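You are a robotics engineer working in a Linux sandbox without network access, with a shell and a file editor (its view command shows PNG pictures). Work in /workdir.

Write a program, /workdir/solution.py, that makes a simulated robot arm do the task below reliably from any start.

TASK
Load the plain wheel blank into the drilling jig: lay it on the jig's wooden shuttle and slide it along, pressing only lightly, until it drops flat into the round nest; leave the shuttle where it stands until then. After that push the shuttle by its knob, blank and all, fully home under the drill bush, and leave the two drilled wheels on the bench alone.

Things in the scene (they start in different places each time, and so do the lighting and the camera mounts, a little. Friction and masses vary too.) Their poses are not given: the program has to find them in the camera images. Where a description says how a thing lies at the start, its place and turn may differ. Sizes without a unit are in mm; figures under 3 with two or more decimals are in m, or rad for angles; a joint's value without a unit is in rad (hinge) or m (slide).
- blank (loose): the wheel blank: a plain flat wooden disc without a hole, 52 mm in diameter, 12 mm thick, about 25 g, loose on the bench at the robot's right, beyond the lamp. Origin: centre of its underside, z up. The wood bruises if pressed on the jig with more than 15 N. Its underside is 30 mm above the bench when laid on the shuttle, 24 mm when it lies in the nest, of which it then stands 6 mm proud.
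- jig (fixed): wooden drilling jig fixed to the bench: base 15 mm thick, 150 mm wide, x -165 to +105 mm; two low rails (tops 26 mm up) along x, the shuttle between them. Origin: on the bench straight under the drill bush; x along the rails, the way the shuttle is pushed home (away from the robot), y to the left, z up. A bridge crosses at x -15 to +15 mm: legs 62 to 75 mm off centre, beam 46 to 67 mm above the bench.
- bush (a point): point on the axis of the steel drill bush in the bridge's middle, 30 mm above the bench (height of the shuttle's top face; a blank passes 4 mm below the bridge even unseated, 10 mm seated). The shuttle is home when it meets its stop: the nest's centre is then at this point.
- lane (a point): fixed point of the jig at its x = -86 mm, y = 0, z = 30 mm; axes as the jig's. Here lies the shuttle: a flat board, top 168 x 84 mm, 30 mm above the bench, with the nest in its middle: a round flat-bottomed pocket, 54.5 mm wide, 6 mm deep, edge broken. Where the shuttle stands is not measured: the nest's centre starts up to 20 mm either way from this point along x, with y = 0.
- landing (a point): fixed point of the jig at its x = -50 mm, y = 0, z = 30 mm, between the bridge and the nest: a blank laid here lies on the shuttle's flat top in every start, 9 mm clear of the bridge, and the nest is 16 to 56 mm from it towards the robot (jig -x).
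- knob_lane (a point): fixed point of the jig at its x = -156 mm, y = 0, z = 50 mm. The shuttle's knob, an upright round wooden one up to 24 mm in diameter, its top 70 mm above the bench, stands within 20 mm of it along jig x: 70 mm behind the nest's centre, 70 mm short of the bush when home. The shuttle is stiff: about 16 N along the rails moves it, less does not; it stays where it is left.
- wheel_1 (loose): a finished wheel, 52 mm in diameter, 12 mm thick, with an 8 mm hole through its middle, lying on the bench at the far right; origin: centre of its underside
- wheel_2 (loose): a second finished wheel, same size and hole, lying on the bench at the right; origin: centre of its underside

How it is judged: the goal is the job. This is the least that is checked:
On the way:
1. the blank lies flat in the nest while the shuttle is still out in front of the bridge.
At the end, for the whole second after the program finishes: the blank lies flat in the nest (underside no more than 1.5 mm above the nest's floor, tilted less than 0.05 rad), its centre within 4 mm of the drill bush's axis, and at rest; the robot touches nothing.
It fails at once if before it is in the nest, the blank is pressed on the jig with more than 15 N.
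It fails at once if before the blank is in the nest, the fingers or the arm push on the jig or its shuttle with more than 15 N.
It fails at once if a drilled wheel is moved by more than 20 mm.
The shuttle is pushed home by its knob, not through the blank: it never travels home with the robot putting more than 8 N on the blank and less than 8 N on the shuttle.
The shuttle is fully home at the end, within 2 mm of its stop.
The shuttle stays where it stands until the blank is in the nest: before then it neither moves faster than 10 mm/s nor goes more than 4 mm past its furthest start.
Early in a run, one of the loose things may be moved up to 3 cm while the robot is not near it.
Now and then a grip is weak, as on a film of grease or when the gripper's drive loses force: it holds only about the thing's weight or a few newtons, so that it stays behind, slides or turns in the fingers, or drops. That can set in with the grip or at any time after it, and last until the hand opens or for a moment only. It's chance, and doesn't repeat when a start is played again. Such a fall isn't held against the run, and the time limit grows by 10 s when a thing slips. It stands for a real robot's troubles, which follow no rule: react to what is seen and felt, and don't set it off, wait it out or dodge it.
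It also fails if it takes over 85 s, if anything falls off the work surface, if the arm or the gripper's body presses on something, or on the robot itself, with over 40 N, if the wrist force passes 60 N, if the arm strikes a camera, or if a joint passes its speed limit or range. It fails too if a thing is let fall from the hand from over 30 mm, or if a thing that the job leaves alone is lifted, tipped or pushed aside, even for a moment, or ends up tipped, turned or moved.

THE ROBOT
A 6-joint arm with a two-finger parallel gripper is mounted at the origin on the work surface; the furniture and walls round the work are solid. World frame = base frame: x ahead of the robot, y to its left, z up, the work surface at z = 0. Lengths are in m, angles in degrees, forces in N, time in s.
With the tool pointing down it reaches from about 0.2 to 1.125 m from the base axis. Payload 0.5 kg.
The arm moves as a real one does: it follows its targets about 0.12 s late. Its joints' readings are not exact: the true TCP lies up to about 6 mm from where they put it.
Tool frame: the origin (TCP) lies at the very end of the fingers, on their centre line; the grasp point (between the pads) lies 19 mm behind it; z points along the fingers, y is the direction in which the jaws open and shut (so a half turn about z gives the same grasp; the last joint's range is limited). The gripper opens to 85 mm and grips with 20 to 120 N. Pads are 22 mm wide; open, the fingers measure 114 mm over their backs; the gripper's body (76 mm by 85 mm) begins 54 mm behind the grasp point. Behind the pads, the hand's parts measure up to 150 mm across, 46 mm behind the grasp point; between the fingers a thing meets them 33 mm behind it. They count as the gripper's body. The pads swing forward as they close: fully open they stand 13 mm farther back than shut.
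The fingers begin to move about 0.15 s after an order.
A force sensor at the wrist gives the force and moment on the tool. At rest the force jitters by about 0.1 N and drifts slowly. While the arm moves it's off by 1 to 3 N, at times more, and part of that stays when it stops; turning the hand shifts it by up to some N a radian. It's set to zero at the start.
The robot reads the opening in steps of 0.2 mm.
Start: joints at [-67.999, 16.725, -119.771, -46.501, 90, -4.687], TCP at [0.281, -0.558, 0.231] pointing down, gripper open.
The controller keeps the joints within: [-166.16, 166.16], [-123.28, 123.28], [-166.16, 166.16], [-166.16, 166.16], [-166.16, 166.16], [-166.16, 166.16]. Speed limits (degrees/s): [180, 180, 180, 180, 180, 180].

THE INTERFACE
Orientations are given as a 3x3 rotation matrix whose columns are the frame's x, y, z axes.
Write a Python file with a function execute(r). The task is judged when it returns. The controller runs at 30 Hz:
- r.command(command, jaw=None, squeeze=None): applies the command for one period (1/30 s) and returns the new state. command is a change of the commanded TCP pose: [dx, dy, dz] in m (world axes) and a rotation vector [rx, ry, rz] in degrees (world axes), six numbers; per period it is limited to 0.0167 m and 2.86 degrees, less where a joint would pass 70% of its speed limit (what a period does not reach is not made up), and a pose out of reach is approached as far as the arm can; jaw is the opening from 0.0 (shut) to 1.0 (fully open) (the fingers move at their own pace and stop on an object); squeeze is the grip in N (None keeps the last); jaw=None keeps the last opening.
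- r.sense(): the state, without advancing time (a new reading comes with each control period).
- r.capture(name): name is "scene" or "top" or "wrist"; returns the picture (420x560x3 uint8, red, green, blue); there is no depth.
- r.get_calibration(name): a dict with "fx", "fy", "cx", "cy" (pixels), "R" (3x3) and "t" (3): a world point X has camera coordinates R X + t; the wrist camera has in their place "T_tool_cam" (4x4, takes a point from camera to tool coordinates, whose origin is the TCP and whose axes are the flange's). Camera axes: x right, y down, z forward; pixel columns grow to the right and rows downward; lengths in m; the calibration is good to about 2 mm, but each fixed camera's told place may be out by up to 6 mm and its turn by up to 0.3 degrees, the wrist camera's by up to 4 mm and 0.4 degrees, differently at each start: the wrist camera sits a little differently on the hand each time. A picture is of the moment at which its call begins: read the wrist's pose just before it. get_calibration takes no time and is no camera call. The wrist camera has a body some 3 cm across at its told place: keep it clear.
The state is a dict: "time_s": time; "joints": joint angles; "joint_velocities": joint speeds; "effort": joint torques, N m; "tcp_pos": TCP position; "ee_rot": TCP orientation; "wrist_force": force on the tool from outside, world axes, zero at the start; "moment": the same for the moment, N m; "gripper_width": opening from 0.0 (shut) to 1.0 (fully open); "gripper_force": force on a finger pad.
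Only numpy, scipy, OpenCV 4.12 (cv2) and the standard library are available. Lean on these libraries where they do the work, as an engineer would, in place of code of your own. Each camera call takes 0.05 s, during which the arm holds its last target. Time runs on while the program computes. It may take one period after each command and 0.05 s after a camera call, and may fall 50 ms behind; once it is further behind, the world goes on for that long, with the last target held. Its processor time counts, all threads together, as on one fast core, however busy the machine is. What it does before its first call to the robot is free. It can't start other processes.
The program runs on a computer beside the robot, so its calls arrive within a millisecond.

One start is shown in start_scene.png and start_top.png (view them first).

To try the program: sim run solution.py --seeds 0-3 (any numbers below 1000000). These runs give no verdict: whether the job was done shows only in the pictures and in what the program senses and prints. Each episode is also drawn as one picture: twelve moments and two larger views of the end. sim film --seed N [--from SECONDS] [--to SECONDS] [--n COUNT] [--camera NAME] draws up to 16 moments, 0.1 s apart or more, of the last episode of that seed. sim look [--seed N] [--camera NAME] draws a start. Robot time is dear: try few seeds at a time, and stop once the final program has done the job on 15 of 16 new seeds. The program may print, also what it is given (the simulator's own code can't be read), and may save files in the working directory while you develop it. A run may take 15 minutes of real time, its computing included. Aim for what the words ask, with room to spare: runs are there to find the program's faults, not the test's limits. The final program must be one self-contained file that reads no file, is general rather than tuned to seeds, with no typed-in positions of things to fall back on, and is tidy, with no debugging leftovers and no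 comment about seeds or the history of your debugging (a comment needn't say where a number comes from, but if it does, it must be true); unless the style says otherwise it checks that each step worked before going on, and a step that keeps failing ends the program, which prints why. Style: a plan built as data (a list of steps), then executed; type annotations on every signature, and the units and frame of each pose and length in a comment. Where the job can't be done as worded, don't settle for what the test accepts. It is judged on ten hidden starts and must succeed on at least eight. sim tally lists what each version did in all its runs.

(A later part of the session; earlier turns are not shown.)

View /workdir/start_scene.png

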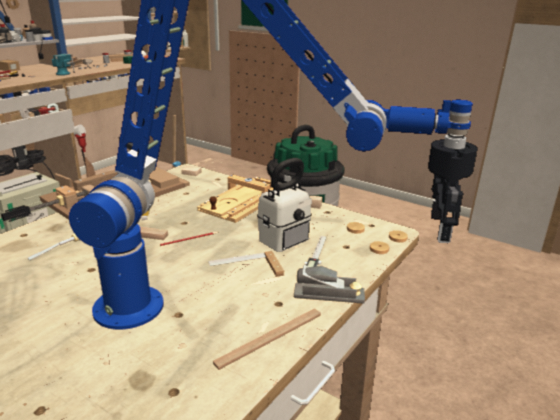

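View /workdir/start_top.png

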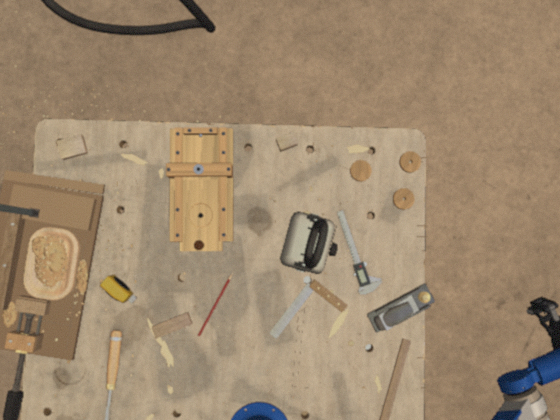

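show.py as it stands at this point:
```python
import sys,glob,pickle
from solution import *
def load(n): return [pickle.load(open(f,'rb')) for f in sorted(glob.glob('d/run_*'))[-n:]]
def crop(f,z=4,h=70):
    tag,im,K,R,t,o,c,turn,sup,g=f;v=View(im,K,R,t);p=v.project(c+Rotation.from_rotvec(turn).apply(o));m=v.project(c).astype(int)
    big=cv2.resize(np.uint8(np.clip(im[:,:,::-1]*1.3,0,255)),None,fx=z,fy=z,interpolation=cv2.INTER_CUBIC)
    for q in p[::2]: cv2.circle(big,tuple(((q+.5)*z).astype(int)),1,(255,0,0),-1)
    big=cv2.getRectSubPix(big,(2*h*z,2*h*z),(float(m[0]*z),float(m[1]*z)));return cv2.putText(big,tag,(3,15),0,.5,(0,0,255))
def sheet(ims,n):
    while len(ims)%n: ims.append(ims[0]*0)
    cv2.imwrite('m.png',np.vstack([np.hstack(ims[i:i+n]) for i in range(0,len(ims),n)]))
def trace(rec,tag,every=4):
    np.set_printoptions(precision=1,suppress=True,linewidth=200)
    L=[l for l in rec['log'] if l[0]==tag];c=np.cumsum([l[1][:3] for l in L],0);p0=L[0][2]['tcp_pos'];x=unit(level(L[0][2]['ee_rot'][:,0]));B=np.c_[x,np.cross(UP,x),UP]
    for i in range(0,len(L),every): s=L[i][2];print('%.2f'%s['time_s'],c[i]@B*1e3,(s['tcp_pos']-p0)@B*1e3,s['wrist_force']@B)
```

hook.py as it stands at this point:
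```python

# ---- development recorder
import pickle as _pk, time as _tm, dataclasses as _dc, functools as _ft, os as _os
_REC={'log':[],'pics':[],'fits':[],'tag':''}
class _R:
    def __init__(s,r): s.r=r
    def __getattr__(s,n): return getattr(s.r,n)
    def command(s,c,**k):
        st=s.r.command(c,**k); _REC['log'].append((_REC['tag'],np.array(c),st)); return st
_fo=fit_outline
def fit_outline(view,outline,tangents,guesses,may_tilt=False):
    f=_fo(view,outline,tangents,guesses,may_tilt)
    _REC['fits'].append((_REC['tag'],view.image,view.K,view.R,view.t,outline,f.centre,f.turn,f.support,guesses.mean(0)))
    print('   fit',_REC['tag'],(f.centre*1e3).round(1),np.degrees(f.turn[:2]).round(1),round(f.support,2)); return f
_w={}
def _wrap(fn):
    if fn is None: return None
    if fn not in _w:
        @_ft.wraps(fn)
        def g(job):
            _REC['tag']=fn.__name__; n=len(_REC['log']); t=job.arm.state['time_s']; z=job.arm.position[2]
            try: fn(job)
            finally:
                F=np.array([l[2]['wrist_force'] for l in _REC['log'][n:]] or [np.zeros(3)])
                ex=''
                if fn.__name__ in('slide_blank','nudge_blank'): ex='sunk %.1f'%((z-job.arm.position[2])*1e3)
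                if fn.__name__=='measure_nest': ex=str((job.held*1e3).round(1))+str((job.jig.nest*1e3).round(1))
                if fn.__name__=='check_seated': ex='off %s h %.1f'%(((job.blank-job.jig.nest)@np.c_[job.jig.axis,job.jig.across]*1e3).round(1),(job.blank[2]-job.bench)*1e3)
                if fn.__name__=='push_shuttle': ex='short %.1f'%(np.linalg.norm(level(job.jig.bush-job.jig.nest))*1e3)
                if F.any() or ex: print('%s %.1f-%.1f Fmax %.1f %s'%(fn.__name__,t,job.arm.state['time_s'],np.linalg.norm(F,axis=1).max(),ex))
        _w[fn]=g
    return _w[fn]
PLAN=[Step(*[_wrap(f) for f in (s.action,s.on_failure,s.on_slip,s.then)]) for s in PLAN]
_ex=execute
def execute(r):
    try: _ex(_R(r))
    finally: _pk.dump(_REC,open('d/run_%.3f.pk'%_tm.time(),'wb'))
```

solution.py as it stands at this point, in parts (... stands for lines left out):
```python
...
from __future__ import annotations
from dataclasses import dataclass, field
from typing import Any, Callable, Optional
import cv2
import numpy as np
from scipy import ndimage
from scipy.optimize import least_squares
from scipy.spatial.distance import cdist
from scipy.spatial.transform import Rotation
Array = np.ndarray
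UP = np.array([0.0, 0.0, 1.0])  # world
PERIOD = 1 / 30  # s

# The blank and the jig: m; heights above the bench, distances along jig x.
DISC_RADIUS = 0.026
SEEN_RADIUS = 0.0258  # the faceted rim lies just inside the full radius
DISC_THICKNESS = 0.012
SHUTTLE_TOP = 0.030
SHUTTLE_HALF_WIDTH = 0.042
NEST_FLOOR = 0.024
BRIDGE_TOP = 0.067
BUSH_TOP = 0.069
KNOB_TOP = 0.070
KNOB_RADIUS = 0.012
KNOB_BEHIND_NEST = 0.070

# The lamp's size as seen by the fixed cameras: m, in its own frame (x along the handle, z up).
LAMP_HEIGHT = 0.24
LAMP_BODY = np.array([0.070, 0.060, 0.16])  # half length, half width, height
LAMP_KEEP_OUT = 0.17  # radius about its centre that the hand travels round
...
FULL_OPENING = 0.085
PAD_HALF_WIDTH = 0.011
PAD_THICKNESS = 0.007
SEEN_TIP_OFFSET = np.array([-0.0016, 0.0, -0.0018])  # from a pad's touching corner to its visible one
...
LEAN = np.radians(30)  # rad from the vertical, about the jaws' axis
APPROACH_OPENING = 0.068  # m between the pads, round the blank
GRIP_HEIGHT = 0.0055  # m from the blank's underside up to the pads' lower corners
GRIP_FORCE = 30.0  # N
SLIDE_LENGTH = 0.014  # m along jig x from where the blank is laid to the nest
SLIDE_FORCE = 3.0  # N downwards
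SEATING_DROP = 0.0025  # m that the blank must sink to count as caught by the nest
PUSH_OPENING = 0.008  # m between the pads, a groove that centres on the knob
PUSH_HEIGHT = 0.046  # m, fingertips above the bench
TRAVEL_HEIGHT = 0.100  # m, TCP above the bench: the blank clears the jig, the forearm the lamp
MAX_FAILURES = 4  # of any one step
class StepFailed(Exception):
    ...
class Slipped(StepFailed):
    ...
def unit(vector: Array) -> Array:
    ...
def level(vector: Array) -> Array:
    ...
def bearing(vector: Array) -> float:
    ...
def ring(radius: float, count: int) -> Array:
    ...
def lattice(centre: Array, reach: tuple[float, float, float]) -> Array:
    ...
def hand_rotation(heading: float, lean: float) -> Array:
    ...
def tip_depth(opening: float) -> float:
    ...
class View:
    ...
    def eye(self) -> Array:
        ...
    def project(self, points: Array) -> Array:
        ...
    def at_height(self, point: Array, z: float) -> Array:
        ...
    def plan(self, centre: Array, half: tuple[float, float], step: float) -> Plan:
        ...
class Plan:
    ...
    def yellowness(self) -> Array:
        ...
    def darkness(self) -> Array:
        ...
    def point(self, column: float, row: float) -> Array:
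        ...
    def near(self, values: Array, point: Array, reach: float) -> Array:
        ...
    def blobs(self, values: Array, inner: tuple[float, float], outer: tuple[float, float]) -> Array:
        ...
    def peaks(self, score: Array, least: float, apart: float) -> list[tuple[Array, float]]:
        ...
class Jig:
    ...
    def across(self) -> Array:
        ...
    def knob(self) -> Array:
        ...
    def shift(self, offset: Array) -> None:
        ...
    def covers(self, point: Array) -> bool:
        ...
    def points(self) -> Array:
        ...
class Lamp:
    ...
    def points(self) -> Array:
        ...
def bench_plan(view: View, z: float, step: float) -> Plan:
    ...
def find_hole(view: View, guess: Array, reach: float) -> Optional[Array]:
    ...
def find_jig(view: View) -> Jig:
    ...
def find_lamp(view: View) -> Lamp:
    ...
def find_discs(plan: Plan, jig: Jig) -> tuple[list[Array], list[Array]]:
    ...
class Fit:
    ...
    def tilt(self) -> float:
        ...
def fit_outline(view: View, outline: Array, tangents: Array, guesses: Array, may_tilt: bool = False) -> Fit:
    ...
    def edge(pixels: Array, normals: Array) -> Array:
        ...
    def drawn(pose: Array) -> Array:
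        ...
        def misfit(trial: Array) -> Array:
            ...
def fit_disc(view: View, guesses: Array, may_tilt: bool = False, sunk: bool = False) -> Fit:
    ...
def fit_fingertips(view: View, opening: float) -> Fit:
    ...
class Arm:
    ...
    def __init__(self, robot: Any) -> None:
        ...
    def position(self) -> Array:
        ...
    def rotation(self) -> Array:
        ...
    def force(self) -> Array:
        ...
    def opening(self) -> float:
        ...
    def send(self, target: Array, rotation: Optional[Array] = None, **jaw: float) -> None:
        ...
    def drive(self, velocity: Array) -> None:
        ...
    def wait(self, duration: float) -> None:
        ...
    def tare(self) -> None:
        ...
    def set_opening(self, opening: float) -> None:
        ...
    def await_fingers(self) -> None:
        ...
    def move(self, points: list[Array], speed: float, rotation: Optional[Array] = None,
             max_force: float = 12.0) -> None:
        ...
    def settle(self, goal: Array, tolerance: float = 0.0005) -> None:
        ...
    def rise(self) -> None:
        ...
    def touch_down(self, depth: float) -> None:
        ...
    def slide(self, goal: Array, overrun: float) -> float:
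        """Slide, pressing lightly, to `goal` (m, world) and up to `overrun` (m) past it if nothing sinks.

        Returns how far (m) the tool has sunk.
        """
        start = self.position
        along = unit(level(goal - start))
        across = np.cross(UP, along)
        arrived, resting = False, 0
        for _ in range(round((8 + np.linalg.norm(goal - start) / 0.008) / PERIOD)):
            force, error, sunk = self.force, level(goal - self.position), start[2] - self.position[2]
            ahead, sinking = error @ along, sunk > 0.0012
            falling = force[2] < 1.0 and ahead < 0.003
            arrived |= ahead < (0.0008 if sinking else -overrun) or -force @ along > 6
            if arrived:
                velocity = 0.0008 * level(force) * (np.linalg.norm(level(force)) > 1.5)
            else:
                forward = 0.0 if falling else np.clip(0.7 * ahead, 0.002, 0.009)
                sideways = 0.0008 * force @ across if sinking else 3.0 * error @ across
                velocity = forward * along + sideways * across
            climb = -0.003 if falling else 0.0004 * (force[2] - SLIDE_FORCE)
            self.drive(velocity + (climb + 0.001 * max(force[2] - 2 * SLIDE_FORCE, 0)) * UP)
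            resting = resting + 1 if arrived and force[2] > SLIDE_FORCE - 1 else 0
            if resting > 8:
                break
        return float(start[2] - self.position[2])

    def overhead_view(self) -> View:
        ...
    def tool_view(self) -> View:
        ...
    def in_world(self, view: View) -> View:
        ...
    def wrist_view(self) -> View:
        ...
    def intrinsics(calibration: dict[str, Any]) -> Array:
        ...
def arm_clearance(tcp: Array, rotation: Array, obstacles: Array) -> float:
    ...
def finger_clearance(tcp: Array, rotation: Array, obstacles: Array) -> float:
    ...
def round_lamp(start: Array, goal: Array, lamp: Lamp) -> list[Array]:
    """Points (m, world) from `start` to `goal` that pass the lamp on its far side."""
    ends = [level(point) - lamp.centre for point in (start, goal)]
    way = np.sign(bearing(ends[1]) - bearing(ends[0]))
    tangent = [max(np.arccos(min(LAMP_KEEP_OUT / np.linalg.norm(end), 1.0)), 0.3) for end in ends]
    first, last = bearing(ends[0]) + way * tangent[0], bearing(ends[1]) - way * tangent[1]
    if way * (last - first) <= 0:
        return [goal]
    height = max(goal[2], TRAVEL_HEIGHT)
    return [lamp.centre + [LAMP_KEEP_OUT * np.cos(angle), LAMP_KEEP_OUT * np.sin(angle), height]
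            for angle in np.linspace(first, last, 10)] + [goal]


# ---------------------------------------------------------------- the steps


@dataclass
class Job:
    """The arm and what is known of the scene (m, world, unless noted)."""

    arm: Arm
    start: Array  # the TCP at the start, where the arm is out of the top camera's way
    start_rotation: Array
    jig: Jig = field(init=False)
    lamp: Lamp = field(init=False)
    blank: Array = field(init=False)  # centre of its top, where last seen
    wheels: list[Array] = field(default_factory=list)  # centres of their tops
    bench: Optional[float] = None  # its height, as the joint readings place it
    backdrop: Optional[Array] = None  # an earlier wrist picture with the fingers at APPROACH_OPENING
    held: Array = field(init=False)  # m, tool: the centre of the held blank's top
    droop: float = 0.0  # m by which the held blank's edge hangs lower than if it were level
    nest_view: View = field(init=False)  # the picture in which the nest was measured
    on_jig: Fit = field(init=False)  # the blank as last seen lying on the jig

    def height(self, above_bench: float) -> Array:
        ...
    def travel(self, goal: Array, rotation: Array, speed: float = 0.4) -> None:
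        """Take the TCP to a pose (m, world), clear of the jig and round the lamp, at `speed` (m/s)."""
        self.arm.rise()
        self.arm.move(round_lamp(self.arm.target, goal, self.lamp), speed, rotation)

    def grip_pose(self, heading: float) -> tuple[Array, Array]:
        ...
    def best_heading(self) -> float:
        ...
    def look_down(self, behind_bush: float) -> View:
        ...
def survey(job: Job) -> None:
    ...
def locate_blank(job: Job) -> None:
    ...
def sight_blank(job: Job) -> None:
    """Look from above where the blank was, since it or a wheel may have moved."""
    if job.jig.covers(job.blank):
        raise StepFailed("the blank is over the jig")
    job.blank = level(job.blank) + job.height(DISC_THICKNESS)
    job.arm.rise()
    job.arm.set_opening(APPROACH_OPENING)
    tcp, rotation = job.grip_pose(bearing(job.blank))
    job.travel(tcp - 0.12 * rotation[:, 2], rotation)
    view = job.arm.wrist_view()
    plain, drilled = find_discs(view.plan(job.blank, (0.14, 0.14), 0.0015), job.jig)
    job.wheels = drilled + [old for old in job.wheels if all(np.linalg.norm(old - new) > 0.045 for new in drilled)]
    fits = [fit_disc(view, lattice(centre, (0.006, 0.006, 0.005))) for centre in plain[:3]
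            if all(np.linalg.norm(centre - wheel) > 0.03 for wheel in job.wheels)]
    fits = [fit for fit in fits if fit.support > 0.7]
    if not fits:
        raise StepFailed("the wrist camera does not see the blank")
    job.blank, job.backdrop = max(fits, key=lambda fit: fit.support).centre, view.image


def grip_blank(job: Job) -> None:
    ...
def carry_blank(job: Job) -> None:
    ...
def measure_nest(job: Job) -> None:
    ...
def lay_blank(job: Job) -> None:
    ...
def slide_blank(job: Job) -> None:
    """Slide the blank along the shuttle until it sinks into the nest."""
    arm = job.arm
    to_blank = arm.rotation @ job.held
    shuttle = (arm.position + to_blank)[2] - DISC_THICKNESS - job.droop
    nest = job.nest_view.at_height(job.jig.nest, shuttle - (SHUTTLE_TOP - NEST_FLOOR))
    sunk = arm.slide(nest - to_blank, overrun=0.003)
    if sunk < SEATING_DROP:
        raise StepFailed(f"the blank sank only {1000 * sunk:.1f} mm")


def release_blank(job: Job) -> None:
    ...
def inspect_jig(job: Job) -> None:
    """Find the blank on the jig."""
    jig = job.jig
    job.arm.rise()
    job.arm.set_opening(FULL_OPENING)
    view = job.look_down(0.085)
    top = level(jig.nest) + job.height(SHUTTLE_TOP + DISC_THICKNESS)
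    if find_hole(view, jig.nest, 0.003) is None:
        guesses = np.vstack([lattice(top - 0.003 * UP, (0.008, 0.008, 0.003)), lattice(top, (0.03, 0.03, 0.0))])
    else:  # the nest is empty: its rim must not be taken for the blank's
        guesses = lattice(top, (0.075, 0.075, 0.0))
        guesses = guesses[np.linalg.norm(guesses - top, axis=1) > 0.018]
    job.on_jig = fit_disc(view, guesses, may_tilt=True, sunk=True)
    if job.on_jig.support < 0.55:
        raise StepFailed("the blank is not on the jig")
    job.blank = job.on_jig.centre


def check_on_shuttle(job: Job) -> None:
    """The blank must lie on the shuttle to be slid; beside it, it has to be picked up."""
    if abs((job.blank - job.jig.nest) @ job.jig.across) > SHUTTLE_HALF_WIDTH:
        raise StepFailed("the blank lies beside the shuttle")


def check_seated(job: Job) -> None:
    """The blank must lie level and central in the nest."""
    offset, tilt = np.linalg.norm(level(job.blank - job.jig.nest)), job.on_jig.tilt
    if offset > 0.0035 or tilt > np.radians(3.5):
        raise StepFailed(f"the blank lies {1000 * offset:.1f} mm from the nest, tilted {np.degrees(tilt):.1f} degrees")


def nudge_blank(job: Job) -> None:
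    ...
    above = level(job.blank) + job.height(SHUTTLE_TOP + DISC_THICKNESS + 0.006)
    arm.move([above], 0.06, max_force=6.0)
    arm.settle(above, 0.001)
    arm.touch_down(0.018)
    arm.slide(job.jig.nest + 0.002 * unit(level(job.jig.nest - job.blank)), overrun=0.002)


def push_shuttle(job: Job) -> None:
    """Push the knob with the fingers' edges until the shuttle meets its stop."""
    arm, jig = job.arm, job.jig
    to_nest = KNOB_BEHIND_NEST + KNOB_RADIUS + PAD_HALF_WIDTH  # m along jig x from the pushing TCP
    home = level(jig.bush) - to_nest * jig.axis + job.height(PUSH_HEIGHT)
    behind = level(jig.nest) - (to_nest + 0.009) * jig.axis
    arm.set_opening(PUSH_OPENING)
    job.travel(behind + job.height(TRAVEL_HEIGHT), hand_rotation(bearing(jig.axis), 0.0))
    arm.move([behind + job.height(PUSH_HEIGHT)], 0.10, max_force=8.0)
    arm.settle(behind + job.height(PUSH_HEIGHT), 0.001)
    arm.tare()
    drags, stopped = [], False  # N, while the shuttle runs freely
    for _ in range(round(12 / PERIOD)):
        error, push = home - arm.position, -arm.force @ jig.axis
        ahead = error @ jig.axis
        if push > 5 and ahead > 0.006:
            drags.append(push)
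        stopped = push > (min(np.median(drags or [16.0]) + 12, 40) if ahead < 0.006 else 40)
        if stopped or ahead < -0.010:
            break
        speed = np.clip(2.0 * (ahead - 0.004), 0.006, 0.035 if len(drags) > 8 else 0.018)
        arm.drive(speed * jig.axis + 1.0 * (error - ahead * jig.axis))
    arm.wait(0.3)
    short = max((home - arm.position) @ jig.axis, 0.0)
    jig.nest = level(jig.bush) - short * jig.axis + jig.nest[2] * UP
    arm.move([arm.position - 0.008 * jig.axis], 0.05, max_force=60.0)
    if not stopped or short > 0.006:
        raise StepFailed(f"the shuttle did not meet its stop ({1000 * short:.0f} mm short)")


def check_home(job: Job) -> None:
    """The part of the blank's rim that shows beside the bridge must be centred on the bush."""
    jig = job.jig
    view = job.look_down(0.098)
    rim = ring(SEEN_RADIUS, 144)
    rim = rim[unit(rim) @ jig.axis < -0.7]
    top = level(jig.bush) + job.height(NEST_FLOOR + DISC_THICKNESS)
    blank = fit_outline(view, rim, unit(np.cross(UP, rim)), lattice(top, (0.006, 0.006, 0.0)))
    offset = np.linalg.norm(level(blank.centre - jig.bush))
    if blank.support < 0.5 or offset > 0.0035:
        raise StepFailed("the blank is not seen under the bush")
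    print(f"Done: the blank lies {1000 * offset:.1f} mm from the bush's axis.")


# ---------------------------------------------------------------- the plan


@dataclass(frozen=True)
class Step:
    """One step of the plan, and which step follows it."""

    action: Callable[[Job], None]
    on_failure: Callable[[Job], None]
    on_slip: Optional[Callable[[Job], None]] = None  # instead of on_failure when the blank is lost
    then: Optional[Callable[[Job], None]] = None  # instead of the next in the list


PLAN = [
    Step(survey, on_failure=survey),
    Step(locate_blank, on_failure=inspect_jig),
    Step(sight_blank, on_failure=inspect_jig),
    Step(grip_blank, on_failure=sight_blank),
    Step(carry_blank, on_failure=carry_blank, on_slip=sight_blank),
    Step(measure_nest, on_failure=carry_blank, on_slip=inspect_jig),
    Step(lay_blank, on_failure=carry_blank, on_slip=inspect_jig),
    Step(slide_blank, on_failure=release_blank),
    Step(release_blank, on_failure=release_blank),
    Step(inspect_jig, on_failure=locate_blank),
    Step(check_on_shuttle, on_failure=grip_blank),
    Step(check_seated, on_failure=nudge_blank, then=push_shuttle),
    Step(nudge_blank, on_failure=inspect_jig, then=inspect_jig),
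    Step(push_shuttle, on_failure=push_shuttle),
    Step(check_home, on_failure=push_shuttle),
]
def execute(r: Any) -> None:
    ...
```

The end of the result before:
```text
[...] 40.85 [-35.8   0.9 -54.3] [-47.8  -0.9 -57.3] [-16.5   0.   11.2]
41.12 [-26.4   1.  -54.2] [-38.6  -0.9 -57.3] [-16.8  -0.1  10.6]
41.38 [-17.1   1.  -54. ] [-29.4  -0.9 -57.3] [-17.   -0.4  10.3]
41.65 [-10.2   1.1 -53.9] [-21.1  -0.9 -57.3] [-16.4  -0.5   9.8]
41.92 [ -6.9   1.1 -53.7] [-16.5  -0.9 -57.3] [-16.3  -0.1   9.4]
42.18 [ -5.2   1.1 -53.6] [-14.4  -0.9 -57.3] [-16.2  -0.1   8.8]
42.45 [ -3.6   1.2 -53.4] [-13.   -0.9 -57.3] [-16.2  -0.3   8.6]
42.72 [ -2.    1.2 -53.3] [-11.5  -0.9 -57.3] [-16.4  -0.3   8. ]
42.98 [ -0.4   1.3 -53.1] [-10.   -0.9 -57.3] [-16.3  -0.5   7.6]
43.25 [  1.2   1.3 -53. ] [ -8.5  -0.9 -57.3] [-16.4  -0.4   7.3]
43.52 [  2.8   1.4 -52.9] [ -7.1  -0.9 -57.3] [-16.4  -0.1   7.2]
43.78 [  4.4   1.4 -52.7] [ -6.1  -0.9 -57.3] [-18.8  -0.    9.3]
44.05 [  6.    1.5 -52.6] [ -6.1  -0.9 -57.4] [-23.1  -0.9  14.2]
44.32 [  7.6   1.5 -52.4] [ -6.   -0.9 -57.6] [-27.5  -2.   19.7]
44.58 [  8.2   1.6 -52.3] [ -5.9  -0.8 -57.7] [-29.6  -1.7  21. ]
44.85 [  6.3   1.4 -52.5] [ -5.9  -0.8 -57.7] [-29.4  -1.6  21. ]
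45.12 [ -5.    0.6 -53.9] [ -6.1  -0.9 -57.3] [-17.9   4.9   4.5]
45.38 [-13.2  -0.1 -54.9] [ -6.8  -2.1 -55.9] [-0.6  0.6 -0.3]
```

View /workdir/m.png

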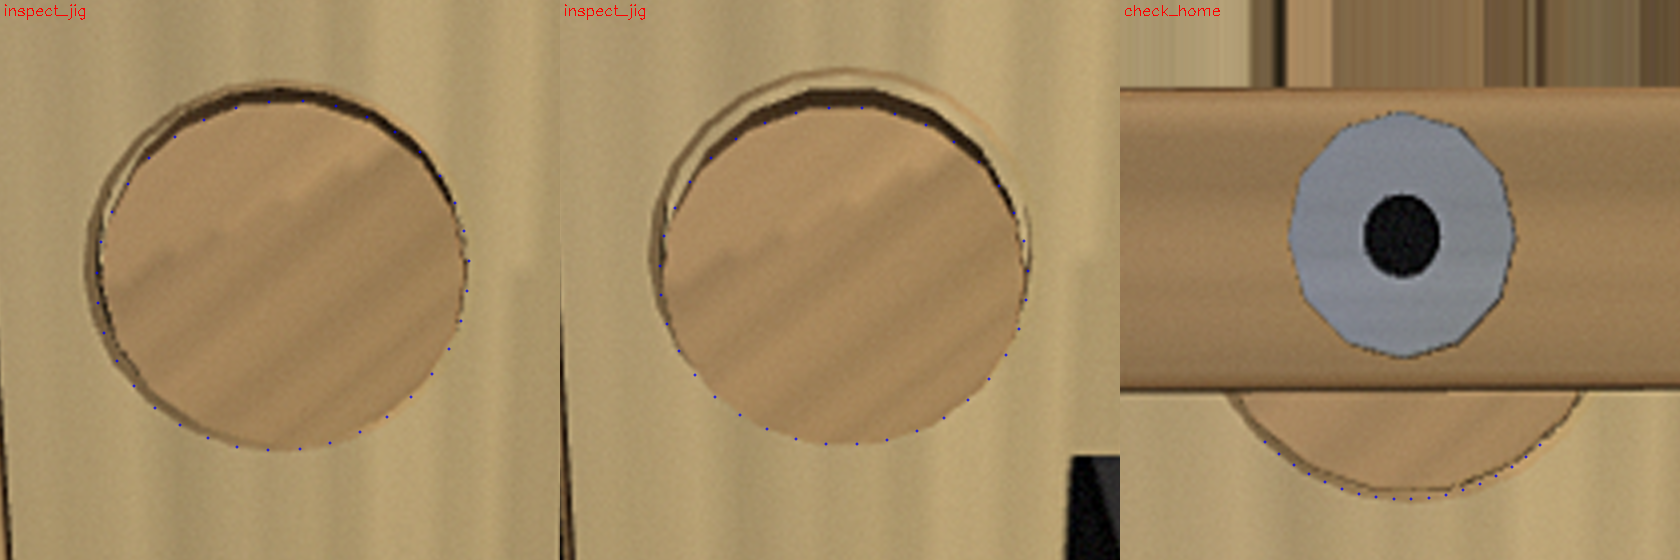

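```bash
cd /workdir; cat > ed.py <<'E'
s=open('solution.py').read()
def rep(a,b):
    global s
    assert s.count(a)==1,a
    s=s.replace(a,b)
def between(a,b,new):
    global s
    i=s.index(a);j=s.index(b,i) if b else len(s);s=s[:i]+new+s[j:]
def save(): open('solution.py','w').write(s)
E
python3 - <<'E'
from ed import *
rep("arrived |= ahead < (0.0008 if sinking else -overrun) or -force @ along > 6","arrived |= sunk > 0.004 or ahead < (0.0008 if sinking else -overrun) or -force @ along > 6")
rep("else 3.0 * error @ across","else 2.2 * error @ across")
between("    job.on_jig = fit_disc","def check_on_shuttle",'''    blank = fit_disc(view, guesses, sunk=True)
    if blank.support < 0.55:
        raise StepFailed("the blank is not on the jig")
    job.blank = view.at_height(blank.centre, top[2] - 0.003)


''')
rep("    on_jig: Fit = field(init=False)  # the blank as last seen lying on the jig\n","")
between("def check_seated","def push_shuttle",'''def feel_seating(job: Job) -> None:
    """Rest the shut fingertips on the blank: its top must be as low as a seated blank's."""
    arm = job.arm
    arm.set_opening(0.0)
    above = level(job.blank) + job.height(SHUTTLE_TOP + DISC_THICKNESS + 0.004)
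    arm.move([level(above) + arm.target[2] * UP], 0.15)
    arm.await_fingers()
    arm.move([above], 0.08, max_force=6.0)
    arm.wait(0.15)
    arm.touch_down(0.016)
    proud = arm.position[2] - job.height(NEST_FLOOR + DISC_THICKNESS)[2]
    if proud > 0.002 or np.linalg.norm(level(job.blank - job.jig.nest)) > 0.006:
        raise StepFailed(f"the blank is not seated (its top is {1000 * proud:.1f} mm high)")


def nudge_blank(job: Job) -> None:
    """Slide the blank into the nest under the fingertips that rest on it."""
    way = level(job.jig.nest - job.blank)
    job.arm.slide(job.arm.position + way + 0.002 * unit(way), overrun=0.002)


''')
rep("Step(check_seated,","Step(feel_seating,")
rep('''    arm.set_opening(PUSH_OPENING)
''','''    arm.rise()
    arm.set_opening(PUSH_OPENING)
''')
rep('''        arm.drive(speed * jig.axis + 1.0 * (error - ahead * jig.axis))''','''        climb = 0.0003 * arm.force[2] + 0.5 * error[2]  # gives way, so as not to lean on the knob
        arm.drive(speed * jig.axis + (error @ jig.across) * jig.across + climb * UP)''')
rep('''    arm.move([arm.position - 0.008 * jig.axis], 0.05, max_force=60.0)
''','''    arm.move([arm.position - 0.012 * jig.axis], 0.06, max_force=60.0)
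    arm.wait(0.15)
''')
between("def check_home","# ----",'''def check_home(job: Job) -> None:
    """The arc of blank and nest that shows beside the bridge must be centred on the bush."""
    jig = job.jig
    view = job.look_down(0.098)
    rim = ring(NEST_RADIUS, 144)
    rim = rim[unit(rim) @ jig.axis < -0.7]
    under_bush = level(jig.bush) + job.height(SHUTTLE_TOP)
    arc = fit_outline(view, rim, unit(np.cross(UP, rim)), lattice(under_bush, (0.006, 0.006, 0.0)))
    if arc.support < 0.5 or np.linalg.norm(level(arc.centre - jig.bush)) > 0.004:
        raise StepFailed("the blank is not seen under the bush")
    print("Done: the blank is seated and the shuttle is home.")


''')
rep("NEST_FLOOR = 0.024\n","NEST_RADIUS = 0.02725\nNEST_FLOOR = 0.024\n")
rep('''    nest = job.nest_view.at_height(''','''    job.bench = shuttle - SHUTTLE_TOP
    nest = job.nest_view.at_height(''')
save()
h=open('hook.py').read()
h=h.replace("=='check_seated'","=='feel_seating'").replace("(job.blank[2]-job.bench)*1e3)","(job.arm.position[2]-job.bench)*1e3)").replace("ex='sunk %.1f'%((z-job.arm.position[2])*1e3)","ex='sunk %.1f bench %.1f'%((z-job.arm.position[2])*1e3,job.bench*1e3)").replace("if fn.__name__=='measure_nest'","if fn.__name__=='grip_blank': ex='bench %.1f'%((job.bench or 0)*1e3)\n                if fn.__name__=='check_home': ex=str((job.jig.bush*1e3).round(1))\n                if fn.__name__=='measure_nest'")
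open('hook.py','w').write(h)
E
cat solution.py hook.py > dev.py && sim run dev.py --seeds 14-17
```

```text
seed 14: ran (60.13 s, 0.25 s of it while the program computed)
  peaks (forces smoothed over 0.04 s; joint_speed as a share of its limit): {'wrist_N': 21.01, 'joint_speed': 0.44}
  printed:
    locate_blank 0.0-0.2 Fmax 0.1 
       fit sight_blank [ 583.5 -102.9    8.6] [0. 0.] 0.99
    sight_blank 0.2-3.0 Fmax 2.8 
       fit grip_blank [-1.3  0.6 -1.4] [0. 0.] 1.0
       fit grip_blank [ 583.8 -102.3    7.5] [0.2 0.1] 0.99
    grip_blank 3.0-9.1 Fmax 5.3 bench -4.5
    carry_blank 9.1-12.3 Fmax 3.0 
       fit measure_nest [485.  217.4 100.2] [0.2 0.4] 1.0
    measure_nest 12.3-12.6 Fmax 0.6 [ 4.7 -0.  -6.6][513.7 214.6  19.5]
    lay_blank 12.6-16.7 Fmax 2.1 
    slide_blank 16.7-21.1 Fmax 5.6 sunk 5.8 bench -4.3
    release_blank 21.1-21.6 Fmax 4.8 
       fit inspect_jig [517.7 216.1  39.1] [0. 0.] 0.88
    inspect_jig 21.6-23.6 Fmax 1.7 
    feel_seating 23.6-28.8 Fmax 2.9 off [1.2 0.8] h 38.2
    28.8 s, feel_seating: the blank is not seated (its top is 2.2 mm high)
    nudge_blank 28.8-32.5 Fmax 9.5 sunk 0.0 bench -4.3
       fit inspect_jig [513.8 214.7  32.9] [0. 0.] 0.94
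    inspect_jig 32.5-33.8 Fmax 9.6 
    feel_seating 33.8-38.9 Fmax 2.6 off [-0.8  0.2] h 38.2
    38.9 s, feel_seating: the blank is not seated (its top is 2.2 mm high)
    nudge_blank 38.9-41.9 Fmax 22.0 sunk 0.0 bench -4.3
       fit inspect_jig [516.2 214.9  36.2] [0. 0.] 0.99
    inspect_jig 41.9-43.1 Fmax 3.3 
    feel_seating 43.1-48.3 Fmax 2.8 off [ 0.3 -0. ] h 38.2
    48.3 s, feel_seating: the blank is not seated (its top is 2.2 mm high)
    nudge_blank 48.3-52.5 Fmax 9.3 sunk 0.0 bench -4.3
       fit inspect_jig [517.5 214.9  40. ] [0. 0.] 0.92
    inspect_jig 52.5-53.7 Fmax 9.4 
    feel_seating 53.7-58.8 Fmax 2.8 off [ 0.2 -0.3] h 38.2
    58.8 s, feel_seating: the blank is not seated (its top is 2.2 mm high)
    Giving up: feel_seating failed 4 times.
seed 15: ran (57.18 s, 0.2 s of it while the program computed)
  peaks (forces smoothed over 0.04 s; joint_speed as a share of its limit): {'wrist_N': 8.8, 'joint_speed': 0.37}
  printed:
    locate_blank 0.0-0.2 Fmax 0.1 
       fit sight_blank [609.4 -70.    9.5] [0. 0.] 0.98
    sight_blank 0.2-3.2 Fmax 3.1 
       fit grip_blank [ 1.1 -4.  -3.1] [0. 0.] 0.95
       fit grip_blank [606.4 -73.8   7.4] [0.3 0.8] 0.98
    grip_blank 3.2-9.2 Fmax 4.7 bench -4.6
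    carry_blank 9.2-12.4 Fmax 2.3 
       fit measure_nest [493.3 260.5 102.1] [0.6 0.6] 0.98
    measure_nest 12.4-12.7 Fmax 0.4 [ 5.1 -0.  -6.8][517.1 248.8  19.4]
    lay_blank 12.7-16.9 Fmax 3.1 
    slide_blank 16.9-21.6 Fmax 4.7 sunk 5.8 bench -4.5
    release_blank 21.6-22.1 Fmax 4.5 
       fit inspect_jig [521.1 247.1  39. ] [0. 0.] 0.93
    inspect_jig 22.1-24.0 Fmax 2.1 
    feel_seating 24.0-29.1 Fmax 2.2 off [ 1.4 -0.2] h 38.3
    29.1 s, feel_seating: the blank is not seated (its top is 2.3 mm high)
    nudge_blank 29.1-31.4 Fmax 8.9 sunk 0.0 bench -4.5
       fit inspect_jig [520.2 247.2  39.1] [0. 0.] 0.97
    inspect_jig 31.4-32.6 Fmax 8.7 
    feel_seating 32.6-37.7 Fmax 2.5 off [ 0.3 -0.4] h 38.3
    37.7 s, feel_seating: the blank is not seated (its top is 2.3 mm high)
    nudge_blank 37.7-40.6 Fmax 6.9 sunk 0.0 bench -4.5
       fit inspect_jig [520.5 247.4  39. ] [0. 0.] 0.97
    inspect_jig 40.6-41.8 Fmax 6.6 
    feel_seating 41.8-47.0 Fmax 2.3 off [ 0.4 -0.1] h 38.3
    47.0 s, feel_seating: the blank is not seated (its top is 2.3 mm high)
    nudge_blank 47.0-49.5 Fmax 8.5 sunk 0.0 bench -4.5
       fit inspect_jig [520.  247.2  38.4] [0. 0.] 0.99
    inspect_jig 49.5-50.7 Fmax 8.5 
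    feel_seating 50.7-55.9 Fmax 2.4 off [ 0.3 -0.5] h 38.3
    55.9 s, feel_seating: the blank is not seated (its top is 2.3 mm high)
    Giving up: feel_seating failed 4 times.
seed 16: ran (40.32 s, 0.17 s of it while the program computed)
  peaks (forces smoothed over 0.04 s; joint_speed as a share of its limit): {'wrist_N': 35.82, 'joint_speed': 0.4}
  printed:
    locate_blank 0.0-0.2 Fmax 0.0 
       fit sight_blank [ 633.2 -258.9   10. ] [0. 0.] 0.99
    sight_blank 0.2-2.6 Fmax 2.6 
       fit grip_blank [-1.5 -1.1 -2.6] [0. 0.] 0.97
       fit grip_blank [ 632.8 -258.8    7.2] [0.2 0.5] 0.98
    grip_blank 2.6-7.6 Fmax 6.7 bench -4.8
    carry_blank 7.6-11.9 Fmax 6.7 
       fit measure_nest [491.7 245.1 102.7] [0.2 0.4] 0.99
    measure_nest 11.9-12.2 Fmax 0.9 [ 5.7 -0.  -8.6][520.7 245.8  19.2]
    lay_blank 12.2-16.2 Fmax 2.3 
    slide_blank 16.2-20.4 Fmax 3.7 sunk 4.8 bench -4.2
    release_blank 20.4-20.9 Fmax 4.3 
       fit inspect_jig [522.4 244.5  34.3] [0. 0.] 0.96
    inspect_jig 20.9-22.9 Fmax 2.3 
    feel_seating 22.9-28.1 Fmax 2.2 off [ 0.  -1.3] h 38.0
    push_shuttle 28.1-37.9 Fmax 35.8 short 0.0
       fit check_home [603.1 237.5  29.1] [0. 0.] 0.97
    Done: the blank is seated and the shuttle is home.
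    check_home 37.9-39.0 Fmax 1.8 [603.3 237.7  64.8]
seed 17: ran (62.66 s, 0.28 s of it while the program computed)
  peaks (forces smoothed over 0.04 s; joint_speed as a share of its limit): {'wrist_N': 19.86, 'joint_speed': 0.42}
  printed:
    locate_blank 0.0-0.2 Fmax 0.1 
       fit sight_blank [ 586.3 -111.1    8.2] [0. 0.] 0.97
    sight_blank 0.2-2.9 Fmax 3.7 
       fit grip_blank [ 2.9 -1.1 -3.2] [0. 0.] 0.95
       fit grip_blank [ 581.7 -111.     7.4] [0.  0.5] 0.96
    grip_blank 2.9-9.0 Fmax 4.0 bench -4.6
    carry_blank 9.0-12.3 Fmax 3.0 
       fit measure_nest [438.7 187.9 100.2] [-0.4  0.4] 0.98
    measure_nest 12.3-12.6 Fmax 0.6 [ 4.9  0.1 -7. ][469.3 180.8  19.4]
    lay_blank 12.6-16.7 Fmax 3.5 
    slide_blank 16.7-21.2 Fmax 4.2 sunk 5.6 bench -4.1
    release_blank 21.2-21.7 Fmax 4.6 
       fit inspect_jig [470.8 181.1  33. ] [0. 0.] 0.89
    inspect_jig 21.7-23.6 Fmax 1.8 
    feel_seating 23.6-28.9 Fmax 3.0 off [0.3 0.4] h 38.1
    28.9 s, feel_seating: the blank is not seated (its top is 2.1 mm high)
    nudge_blank 28.9-32.4 Fmax 8.6 sunk 0.0 bench -4.1
       fit inspect_jig [470.6 180.3  33.9] [0. 0.] 0.89
    inspect_jig 32.4-33.8 Fmax 7.2 
    feel_seating 33.8-39.0 Fmax 3.2 off [-0.1 -0.4] h 38.2
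    39.0 s, feel_seating: the blank is not seated (its top is 2.2 mm high)
    nudge_blank 39.0-45.6 Fmax 21.7 sunk 0.0 bench -4.1
       fit inspect_jig [474.6 179.7  41.5] [0. 0.] 0.92
    inspect_jig 45.6-46.9 Fmax 5.7 
    feel_seating 46.9-52.2 Fmax 2.9 off [ 0.6 -0.4] h 38.2
    52.2 s, feel_seating: the blank is not seated (its top is 2.2 mm high)
    nudge_blank 52.2-54.8 Fmax 9.2 sunk 0.0 bench -4.1
       fit inspect_jig [474.5 180.1  41.3] [0. 0.] 0.96
    inspect_jig 54.8-56.1 Fmax 9.1 
    feel_seating 56.1-61.3 Fmax 3.0 off [ 0.6 -0. ] h 38.1
    61.3 s, feel_seating: the blank is not seated (its top is 2.1 mm high)
    Giving up: feel_seating failed 4 times.
seed 14 drawn, picture: /workdir/pics/film_28_14.png
seed 15 drawn, picture: /workdir/pics/film_28_15.png
seed 16 drawn, picture: /workdir/pics/film_28_16.png
seed 17 drawn, picture: /workdir/pics/film_28_17.png
4 run
```

```bash
cd /workdir; python3 -c "
from show import *
r=load(4)
import itertools
g=[list(v) for k,v in itertools.groupby(r[0]['log'],key=lambda l:l[0]) if k=='nudge_blank']
trace({'log':g[1]},'nudge_blank',3);print()
trace(r[2],'push_shuttle',12);print()
trace(r[1],'slide_blank',5);print();trace(r[2],'grip_blank',6);print();trace(r[2],'carry_blank',3)
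"
```

```text
Traceback (most recent call last):
  File "<string>", line 6, in <module>
    trace({'log':g[1]},'nudge_blank',3);print()
                 ~^^^
IndexError: list index out of range
```

```bash
cd /workdir; python3 -c "
from show import *
R=load(4)
import itertools
for r in R:
  g=[list(v) for k,v in itertools.groupby(r['log'],key=lambda l:l[0]) if k=='nudge_blank']
  for x in g:
    if max(np.linalg.norm(l[2]['wrist_force']) for l in x)>20: trace({'log':x},'nudge_blank',4);print()
r=[r for r in R if r['log'][-1][0]=='check_home'][0]
trace(r,'push_shuttle',12);print()
trace(r,'slide_blank',5);print();trace(r,'carry_blank',4)
"
```

```text
38.90 [ 0.1 -0.  -0. ] [0. 0. 0.] [-0.4 -0.2  1.7]
39.03 [ 0.3 -0.1 -0.1] [-0. -0.  0.] [-0.5 -0.2  1.5]
39.17 [ 0.6 -0.1 -0.2] [-0. -0.  0.] [-0.5 -0.2  1.7]
39.30 [ 0.8 -0.2 -0.2] [ 0. -0.  0.] [-0.5 -0.1  1.5]
39.43 [ 1.1 -0.3 -0.3] [-0. -0. -0.] [-0.1 -0.1  2.7]
39.57 [ 1.4 -0.3 -0.3] [ 0.3  0.  -0. ] [-1.1 -0.2  3.2]
39.70 [ 1.5 -0.4 -0.5] [1.  0.1 0.1] [ 0.4 -0.  -0.1]
39.83 [ 1.4 -0.5 -0.9] [1.4 0.1 0.3] [ 0.2 -0.2  0.1]
39.97 [ 1.5 -0.7 -1.1] [ 1.4  0.1 -0.1] [-1.7 -0.2  6.8]
40.10 [ 1.7 -0.9 -0.8] [ 1.4  0.1 -0.1] [-2.  -0.3  6.8]
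40.23 [ 1.9 -1.1 -0.5] [ 1.4  0.1 -0.1] [-2.1 -0.4  6.8]
40.37 [ 2.2 -1.3 -0.3] [ 1.7  0.2 -0. ] [-0.8  0.2  2.1]
40.50 [ 2.2 -1.4 -0.7] [ 2.3 -0.4  0.1] [ 0.   0.2 -0.1]
40.63 [ 2.2 -1.4 -1.1] [ 2.4 -1.  -0. ] [-1.1  1.   4.4]
40.77 [ 2.5 -1.4 -0.9] [ 2.4 -1.  -0.1] [-1.8  1.2  6.4]
40.90 [ 2.8 -1.3 -0.7] [ 2.7 -1.  -0. ] [-1.   0.2  2.9]
41.03 [ 3.  -1.3 -0.7] [ 3. -1. -0.] [-0.7  0.4  2. ]
41.17 [ 3.3 -1.2 -0.8] [ 3.4 -1.3 -0.1] [-2.2  0.8  6. ]
41.30 [ 3.6 -1.2 -0.6] [ 3.5 -1.3 -0.1] [-2.8  0.6  6.2]
41.43 [ 3.8 -1.1 -0.2] [ 3.5 -1.3 -0.1] [-4.3  0.5  9.2]
41.57 [ 4.1 -1.1  0.8] [ 3.5 -1.3 -0.1] [-6.   0.2 13.4]
41.70 [ 3.7 -1.1  2.8] [ 3.5 -1.3 -0.2] [-7.4  0.1 19.3]
41.83 [ 3.1 -1.   4.9] [ 3.4 -1.3 -0.1] [0.4 1.  6. ]

39.04 [ 0.   0.1 -0. ] [0. 0. 0.] [-0.9 -0.1  2.8]
39.17 [ 0.1  0.3 -0. ] [ 0. -0.  0.] [-0.8 -0.1  2.6]
39.31 [ 0.2  0.6 -0.1] [ 0. -0.  0.] [-0.9  0.1  2.7]
39.44 [ 0.3  0.8 -0.1] [-0. -0. -0.] [-0.5  0.2  4. ]
39.58 [ 0.4  1.1 -0. ] [-0. -0. -0.] [-0.1  0.4  5.6]
39.71 [0.4 1.3 0.3] [ 0.  -0.  -0.1] [-1.6 -0.2  8.5]
39.84 [0.5 1.6 1.1] [ 0.  -0.  -0.1] [-2.6 -0.4 12.2]
39.98 [0.6 1.8 2.8] [ 0.   0.  -0.1] [-3.3 -1.6 16.7]
40.11 [0.7 2.1 3.8] [-0.1  0.  -0. ] [ 0.9 -0.3  4.5]
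40.24 [0.9 2.3 3.9] [-0.8  0.2  0. ] [0.3 0.1 1.3]
40.38 [1.2 2.3 3.5] [-1.   0.7  0.7] [-0.1 -0.3  0.3]
40.51 [1.5 2.2 3.1] [-0.2  1.2  1.8] [-0.2 -0.2  0.2]
40.64 [1.5 2.2 2.7] [0.8 1.7 2.4] [-0.3  0.1  0.2]
40.77 [1.5 2.2 2.3] [0.9 1.8 2.5] [-0.4  0.2  0.1]
40.91 [1.3 2.2 1.9] [1.4 2.  2.9] [-0.1  0.2  0.1]
41.04 [1.1 2.3 1.5] [1.8 2.2 3.2] [-0.6 -0.   0.2]
41.17 [0.8 2.4 1.1] [2.2 2.4 3.5] [-0.2 -0.   0.3]
41.31 [0.4 2.5 0.7] [2.3 2.9 3.7] [-0.2  0.1  0.2]
41.44 [0.1 2.6 0.3] [2.6 3.4 4. ] [-0.4 -0.   0. ]
41.58 [-0.3  2.8 -0.1] [2.3 3.5 3. ] [-0.2 -0.   0.2]
41.71 [-0.6  2.9 -0.5] [2.  3.6 1.6] [-0.4  0.5  0.1]
41.84 [-0.7  2.9 -0.9] [1.2 3.4 0.5] [-0.6  0.3  0.3]
41.98 [-0.6  3.  -1.1] [ 0.6  3.2 -0. ] [-0.6 -0.2  3.6]
42.11 [-0.4  3.2 -1. ] [ 0.6  3.3 -0. ] [-0.4 -0.5  4.8]
42.24 [-0.2  3.4 -1. ] [ 0.6  3.3 -0. ] [-0.4 -1.   5.3]
42.38 [ 0.1  3.6 -0.8] [ 0.6  3.3 -0. ] [-0.1 -1.3  5.1]
42.51 [ 0.3  3.8 -0.7] [ 0.5  3.4 -0. ] [ 0.3 -1.1  4.8]
42.64 [ 0.6  4.  -0.6] [ 0.5  3.5 -0. ] [ 1.1 -1.3  6.6]
42.77 [ 0.8  4.2 -0.3] [ 0.5  3.5 -0.1] [ 1.5 -1.5  8.2]
42.91 [1.1 4.4 0.4] [ 0.5  3.5 -0.1] [ 2.3 -1.5 10.6]
43.04 [1.4 4.6 1.8] [ 0.5  3.5 -0.1] [ 0.  -2.6 17.4]
43.17 [1.7 4.8 4.3] [ 0.4  3.5 -0.1] [ 3.  -2.  11.7]
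43.31 [2.  5.  4.7] [ 0.   3.5 -0. ] [3.8 0.5 4.6]
43.44 [2.4 5.1 4.8] [-1.   3.6  0. ] [ 1.1 -0.1  1.4]
43.58 [3.1 4.9 4.4] [-1.4  3.9  0.9] [-0.3 -0.1  0.1]
43.71 [3.7 4.7 4. ] [0.4 4.6 2.4] [0.  0.1 0.2]
43.84 [3.7 4.7 3.6] [2.1 5.2 3.3] [-0.  -0.1  0.2]
43.98 [3.7 4.7 3.2] [2.6 5.4 3.4] [-0.2 -0.1  0.3]
44.11 [3.7 4.7 2.8] [2.8 5.4 3.5] [-0.2 -0.2  0.2]
44.24 [3.7 4.7 2.4] [3.4 5.7 4. ] [-0.2 -0.3  0.2]
44.38 [3.7 4.7 2. ] [3.8 5.8 4.2] [-0.1 -0.   0.1]
44.51 [3.7 4.7 1.6] [4.1 5.9 4.5] [-0.2 -0.1  0.3]
44.64 [3.7 4.7 1.2] [4.4 6.  4.7] [-0.3  0.2  0.1]
44.77 [3.7 4.7 0.8] [4.3 5.5 3.4] [ 0.2 -0.1  0.1]
44.91 [3.7 4.7 0.4] [4.1 5.  1.9] [-0.1 -0.2 -0. ]
45.04 [3.7 4.7 0. ] [4.  4.7 0.9] [-0.2 -0.   0.1]
45.17 [ 3.7  4.7 -0.4] [3.9 4.6 0.3] [-0.2  0.1  0.1]
45.31 [ 3.7  4.7 -0.7] [ 4.   4.7 -0. ] [-0.6 -0.1  2.1]
45.44 [ 3.7  4.7 -0.7] [ 4.1  4.7 -0. ] [-1.  -0.2  3.4]
45.58 [ 3.7  4.7 -0.7] [ 4.1  4.7 -0. ] [-1.1 -0.2  4. ]

28.17 [0.  0.  0.3] [0. 0. 0.] [-0.1 -0.   1.5]
28.57 [ 0.  0. 43.] [-2.6 -1.2 23.4] [ 0.1  0.1 -1.2]
28.97 [-2.5  0.  67. ] [-0.6 -0.3 66.1] [ 1.1 -0.1 -0.2]
29.37 [-81.    1.   63.7] [-53.7   0.2  65.2] [ 0.6  0.2 -0.1]
29.77 [-102.     1.2   56.1] [-100.3    1.8   63.8] [-0.1 -0.1  0. ]
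30.17 [-102.     1.2   20.5] [-101.4    1.6   31.9] [-0.2 -0.4 -0.7]
30.57 [-102.     1.2    8.9] [-102.3    1.3    8.9] [0.1 0.2 0.3]
30.97 [-99.6   1.3   8.8] [-102.1    1.4    9. ] [0.2 0.1 0.3]
31.37 [-92.4   1.4   8.6] [-96.1   2.7   9.5] [-0.1  0.6  0.5]
31.77 [-85.2   1.5   8.7] [-90.9   1.7   8.3] [-11.6   1.6  10.3]
32.17 [-73.5   1.6  10.4] [-84.9   1.7   8.1] [-16.    1.6  13.2]
32.57 [-59.5   1.8  11.3] [-73.3   1.6   8.5] [-17.1   3.6   4.6]
32.97 [-45.5   2.   11.8] [-59.7   1.7   8.4] [-16.9   2.5   3.8]
33.37 [-31.5   2.1  12.1] [-46.    1.8   8.4] [-16.2   1.7   3.3]
33.77 [-17.5   2.2  12.4] [-32.3   1.8   8.4] [-16.9   1.    3.3]
34.17 [-9.2  2.3 12.6] [-21.7   1.9   8.4] [-16.3   1.6   1.9]
34.57 [-6.3  2.4 12.8] [-17.9   1.9   8.4] [-16.3   1.4   1.9]
34.97 [-3.9  2.5 12.9] [-15.6   1.9   8.4] [-16.1   1.    1.7]
35.37 [-1.5  2.6 13. ] [-13.3   1.9   8.4] [-15.9   0.6   1.5]
35.77 [ 0.9  2.7 13.1] [-11.    1.9   8.4] [-15.9   0.8   1.8]
36.17 [ 3.3  2.8 13.3] [-9.8  1.9  8.3] [-20.    0.5   5.4]
36.57 [ 5.7  2.8 14.3] [-9.7  1.9  8.1] [-26.9  -0.5  13.5]
36.97 [ 6.3  2.9 14.8] [-9.7  1.9  7.9] [-30.1  -1.6  19.1]
37.37 [-8.5  1.9 11.6] [-9.8  1.8  8.4] [-15.    4.6   0.1]
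37.77 [-21.3   1.1   8.8] [-17.4  -0.6   8.5] [-0.2  0.  -0.2]

16.28 [ 0.3  0.  -0. ] [0. 0. 0.] [-0.4 -0.4  2.1]
16.45 [ 1.8  0.  -0. ] [ 0.  0. -0.] [-0.4 -0.4  2.1]
16.62 [ 3.3  0.  -0.1] [-0.  0.  0.] [-0.4 -0.4  1.9]
16.78 [ 4.8 -0.1 -0.1] [ 2.   0.9 -0. ] [-0.4 -0.1  1.5]
16.95 [ 6.2 -0.5 -0.2] [ 3.9  1.6 -0. ] [-0.5 -0.2  0.8]
17.12 [ 7.4 -1.  -0.3] [ 5.9  0.7 -0. ] [-0.5  0.2  0.3]
17.28 [ 8.3 -1.1 -0.4] [ 7.6 -0.5 -0. ] [-0.1  0.2  0.4]
17.45 [ 9.1 -0.8 -0.6] [ 8.8 -0.9 -0.1] [-0.1  0.5  0.7]
17.62 [ 9.8 -0.5 -0.7] [ 9.6 -0.8 -0.2] [-0.5  0.1  0.8]
17.78 [10.4 -0.3 -0.8] [10.4 -0.5 -0.3] [-0.1  0.2  1.1]
17.95 [10.8 -0.1 -0.9] [10.9 -0.2 -0.4] [-0.2 -0.   1.1]
18.12 [11.3 -0.1 -1. ] [11.2 -0.1 -0.6] [-0.1 -0.3  0.9]
18.28 [11.7 -0.  -1.1] [11.7  0.  -0.7] [-0.  -0.3  0.9]
18.45 [12.  -0.1 -1.2] [12.1  0.2 -0.7] [-0.  -0.1  0.8]
18.62 [12.4 -0.1 -1.3] [12.3  0.3 -0.8] [0.  0.  1.1]
18.78 [12.6 -0.2 -1.6] [12.7 -0.2 -1.1] [ 0.  -0.  -0.5]
18.95 [12.6 -0.2 -2.1] [12.7 -0.4 -1.5] [-0.1  0.2 -0.4]
19.12 [12.6 -0.2 -2.6] [12.5 -0.4 -2. ] [-0.   0.3 -0.2]
19.28 [12.6 -0.2 -3.1] [12.4 -0.5 -2.4] [0.5 0.3 0. ]
19.45 [12.6 -0.1 -3.6] [12.7 -0.3 -2.9] [ 0.1  0.3 -0.3]
19.62 [12.6 -0.1 -4.1] [12.9 -0.3 -3.3] [ 0.   0.3 -0.2]
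19.78 [12.6 -0.1 -4.6] [13.1 -0.2 -3.8] [ 0.3  0.3 -0.4]
19.95 [12.6 -0.1 -5.1] [13.2 -0.2 -4.3] [ 0.2  0.2 -0.3]
20.12 [12.6 -0.1 -5.5] [13.2 -0.1 -4.7] [-0.3 -0.   1.4]
20.28 [12.6 -0.1 -5.6] [13.3 -0.1 -4.7] [-0.8 -0.3  2.5]
20.45 [12.6 -0.1 -5.6] [13.3 -0.1 -4.8] [-1.3 -0.5  3.5]

7.63 [0.  0.  0.2] [0. 0. 0.] [-0.1 -0.1  6.7]
7.77 [0.  0.  6.1] [-0. -0.  0.] [1.6 0.1 5.5]
7.90 [ 0.   0.  18.7] [-2.9 -0.2  2.8] [-0.2  0.3 -1.7]
8.03 [ 0.   0.  36.2] [-3.6 -0.3 17.2] [ 0.  -0.6 -1. ]
8.17 [ 0.   0.  55.6] [-4.2 -0.4 37.3] [-0.1 -0.5 -0.6]
8.30 [ 0.   0.  73.8] [-2.  -0.2 59.3] [ 0.6 -1.2  0.1]
8.43 [ 0.   0.  87.9] [-0.6 -0.  78.4] [-0.5 -0.1 -0.7]
8.57 [ 0.   0.  95.5] [-0.2 -0.  91.7] [-0.2 -0.1 -0.6]
8.70 [-0.3  0.4 96.5] [-0.1 -0.  98. ] [ 0.2  0.1 -0.4]
8.83 [-2.9  3.7 96.5] [-0.3  0.2 98.7] [ 0.3 -0.2 -0.6]
8.97 [-8.1 10.2 96.5] [ -1.3   3.9 100. ] [ 0.8 -0.1 -0.3]
9.10 [-15.8  19.9  96.5] [-7.9 11.2 99.4] [-0.2  1.1  0.7]
9.23 [-25.8  32.6  96.5] [-17.1  21.7  98.8] [-0.7 -0.4 -1.3]
9.37 [-38.   48.   96.5] [-28.   35.   98.6] [-0.1 -0.3 -0.1]
9.50 [-52.2  66.   96.5] [-40.7  51.   98.5] [-0.3 -0.7 -0.7]
9.63 [-68.2  86.2  96.5] [-55.3  69.5  98.5] [ 0.7  0.3 -1. ]
9.77 [-85.8 108.3  96.5] [-71.6  90.   98.5] [ 0.9 -0.1 -0.7]
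9.90 [-104.6  131.9   96.5] [-89.4 112.4  98.5] [ 1.5 -0.2 -0.2]
10.03 [-127.5  153.8   96.5] [-108.8  135.8   98.5] [ 0.6  0.5 -1.4]
10.17 [-153.6  173.4   96.1] [-132.3  157.2   98.4] [-0.1  0.3 -0.6]
10.30 [-180.2  193.3   95.6] [-158.5  177.    98. ] [ 0.2 -0.7 -0.3]
10.43 [-206.8  213.    95.1] [-185.1  196.7   97.6] [-2.   1.1 -1. ]
10.57 [-232.8  232.5   94.6] [-211.6  216.4   97.1] [-0.4 -0.2  0.5]
10.70 [-258.   251.2   94.1] [-237.5  235.6   96.7] [ 1.4  0.2 -0.7]
10.83 [-281.9  269.    93.7] [-262.5  254.2   96.2] [-0.2 -0.3  0.6]
10.97 [-304.   285.5   93.3] [-286.2  271.7   95.8] [-0.6 -0.1  1.7]
11.10 [-324.2  300.5   92.9] [-308.1  287.9   95.4] [ 0.4 -0.8 -0.7]
11.23 [-341.9  313.7   92.5] [-327.9  302.6   95. ] [-1.5  1.1  0.4]
11.37 [-357.   325.    92.3] [-345.1  315.5   94.7] [-1.1  0.9 -2.1]
11.50 [-369.2  334.1   92. ] [-359.5  326.4   94.7] [ 0.5  1.2 -1.7]
11.63 [-378.3  340.8   91.9] [-371.   335.1   94.9] [-0.1 -0.4 -1.3]
11.77 [-384.2  345.2   91.7] [-379.5  341.4   95.1] [ 0.7  0.4 -0.5]
11.90 [-386.7  347.1   91.7] [-384.8  345.2   95.2] [0.1 1.  0. ]
```

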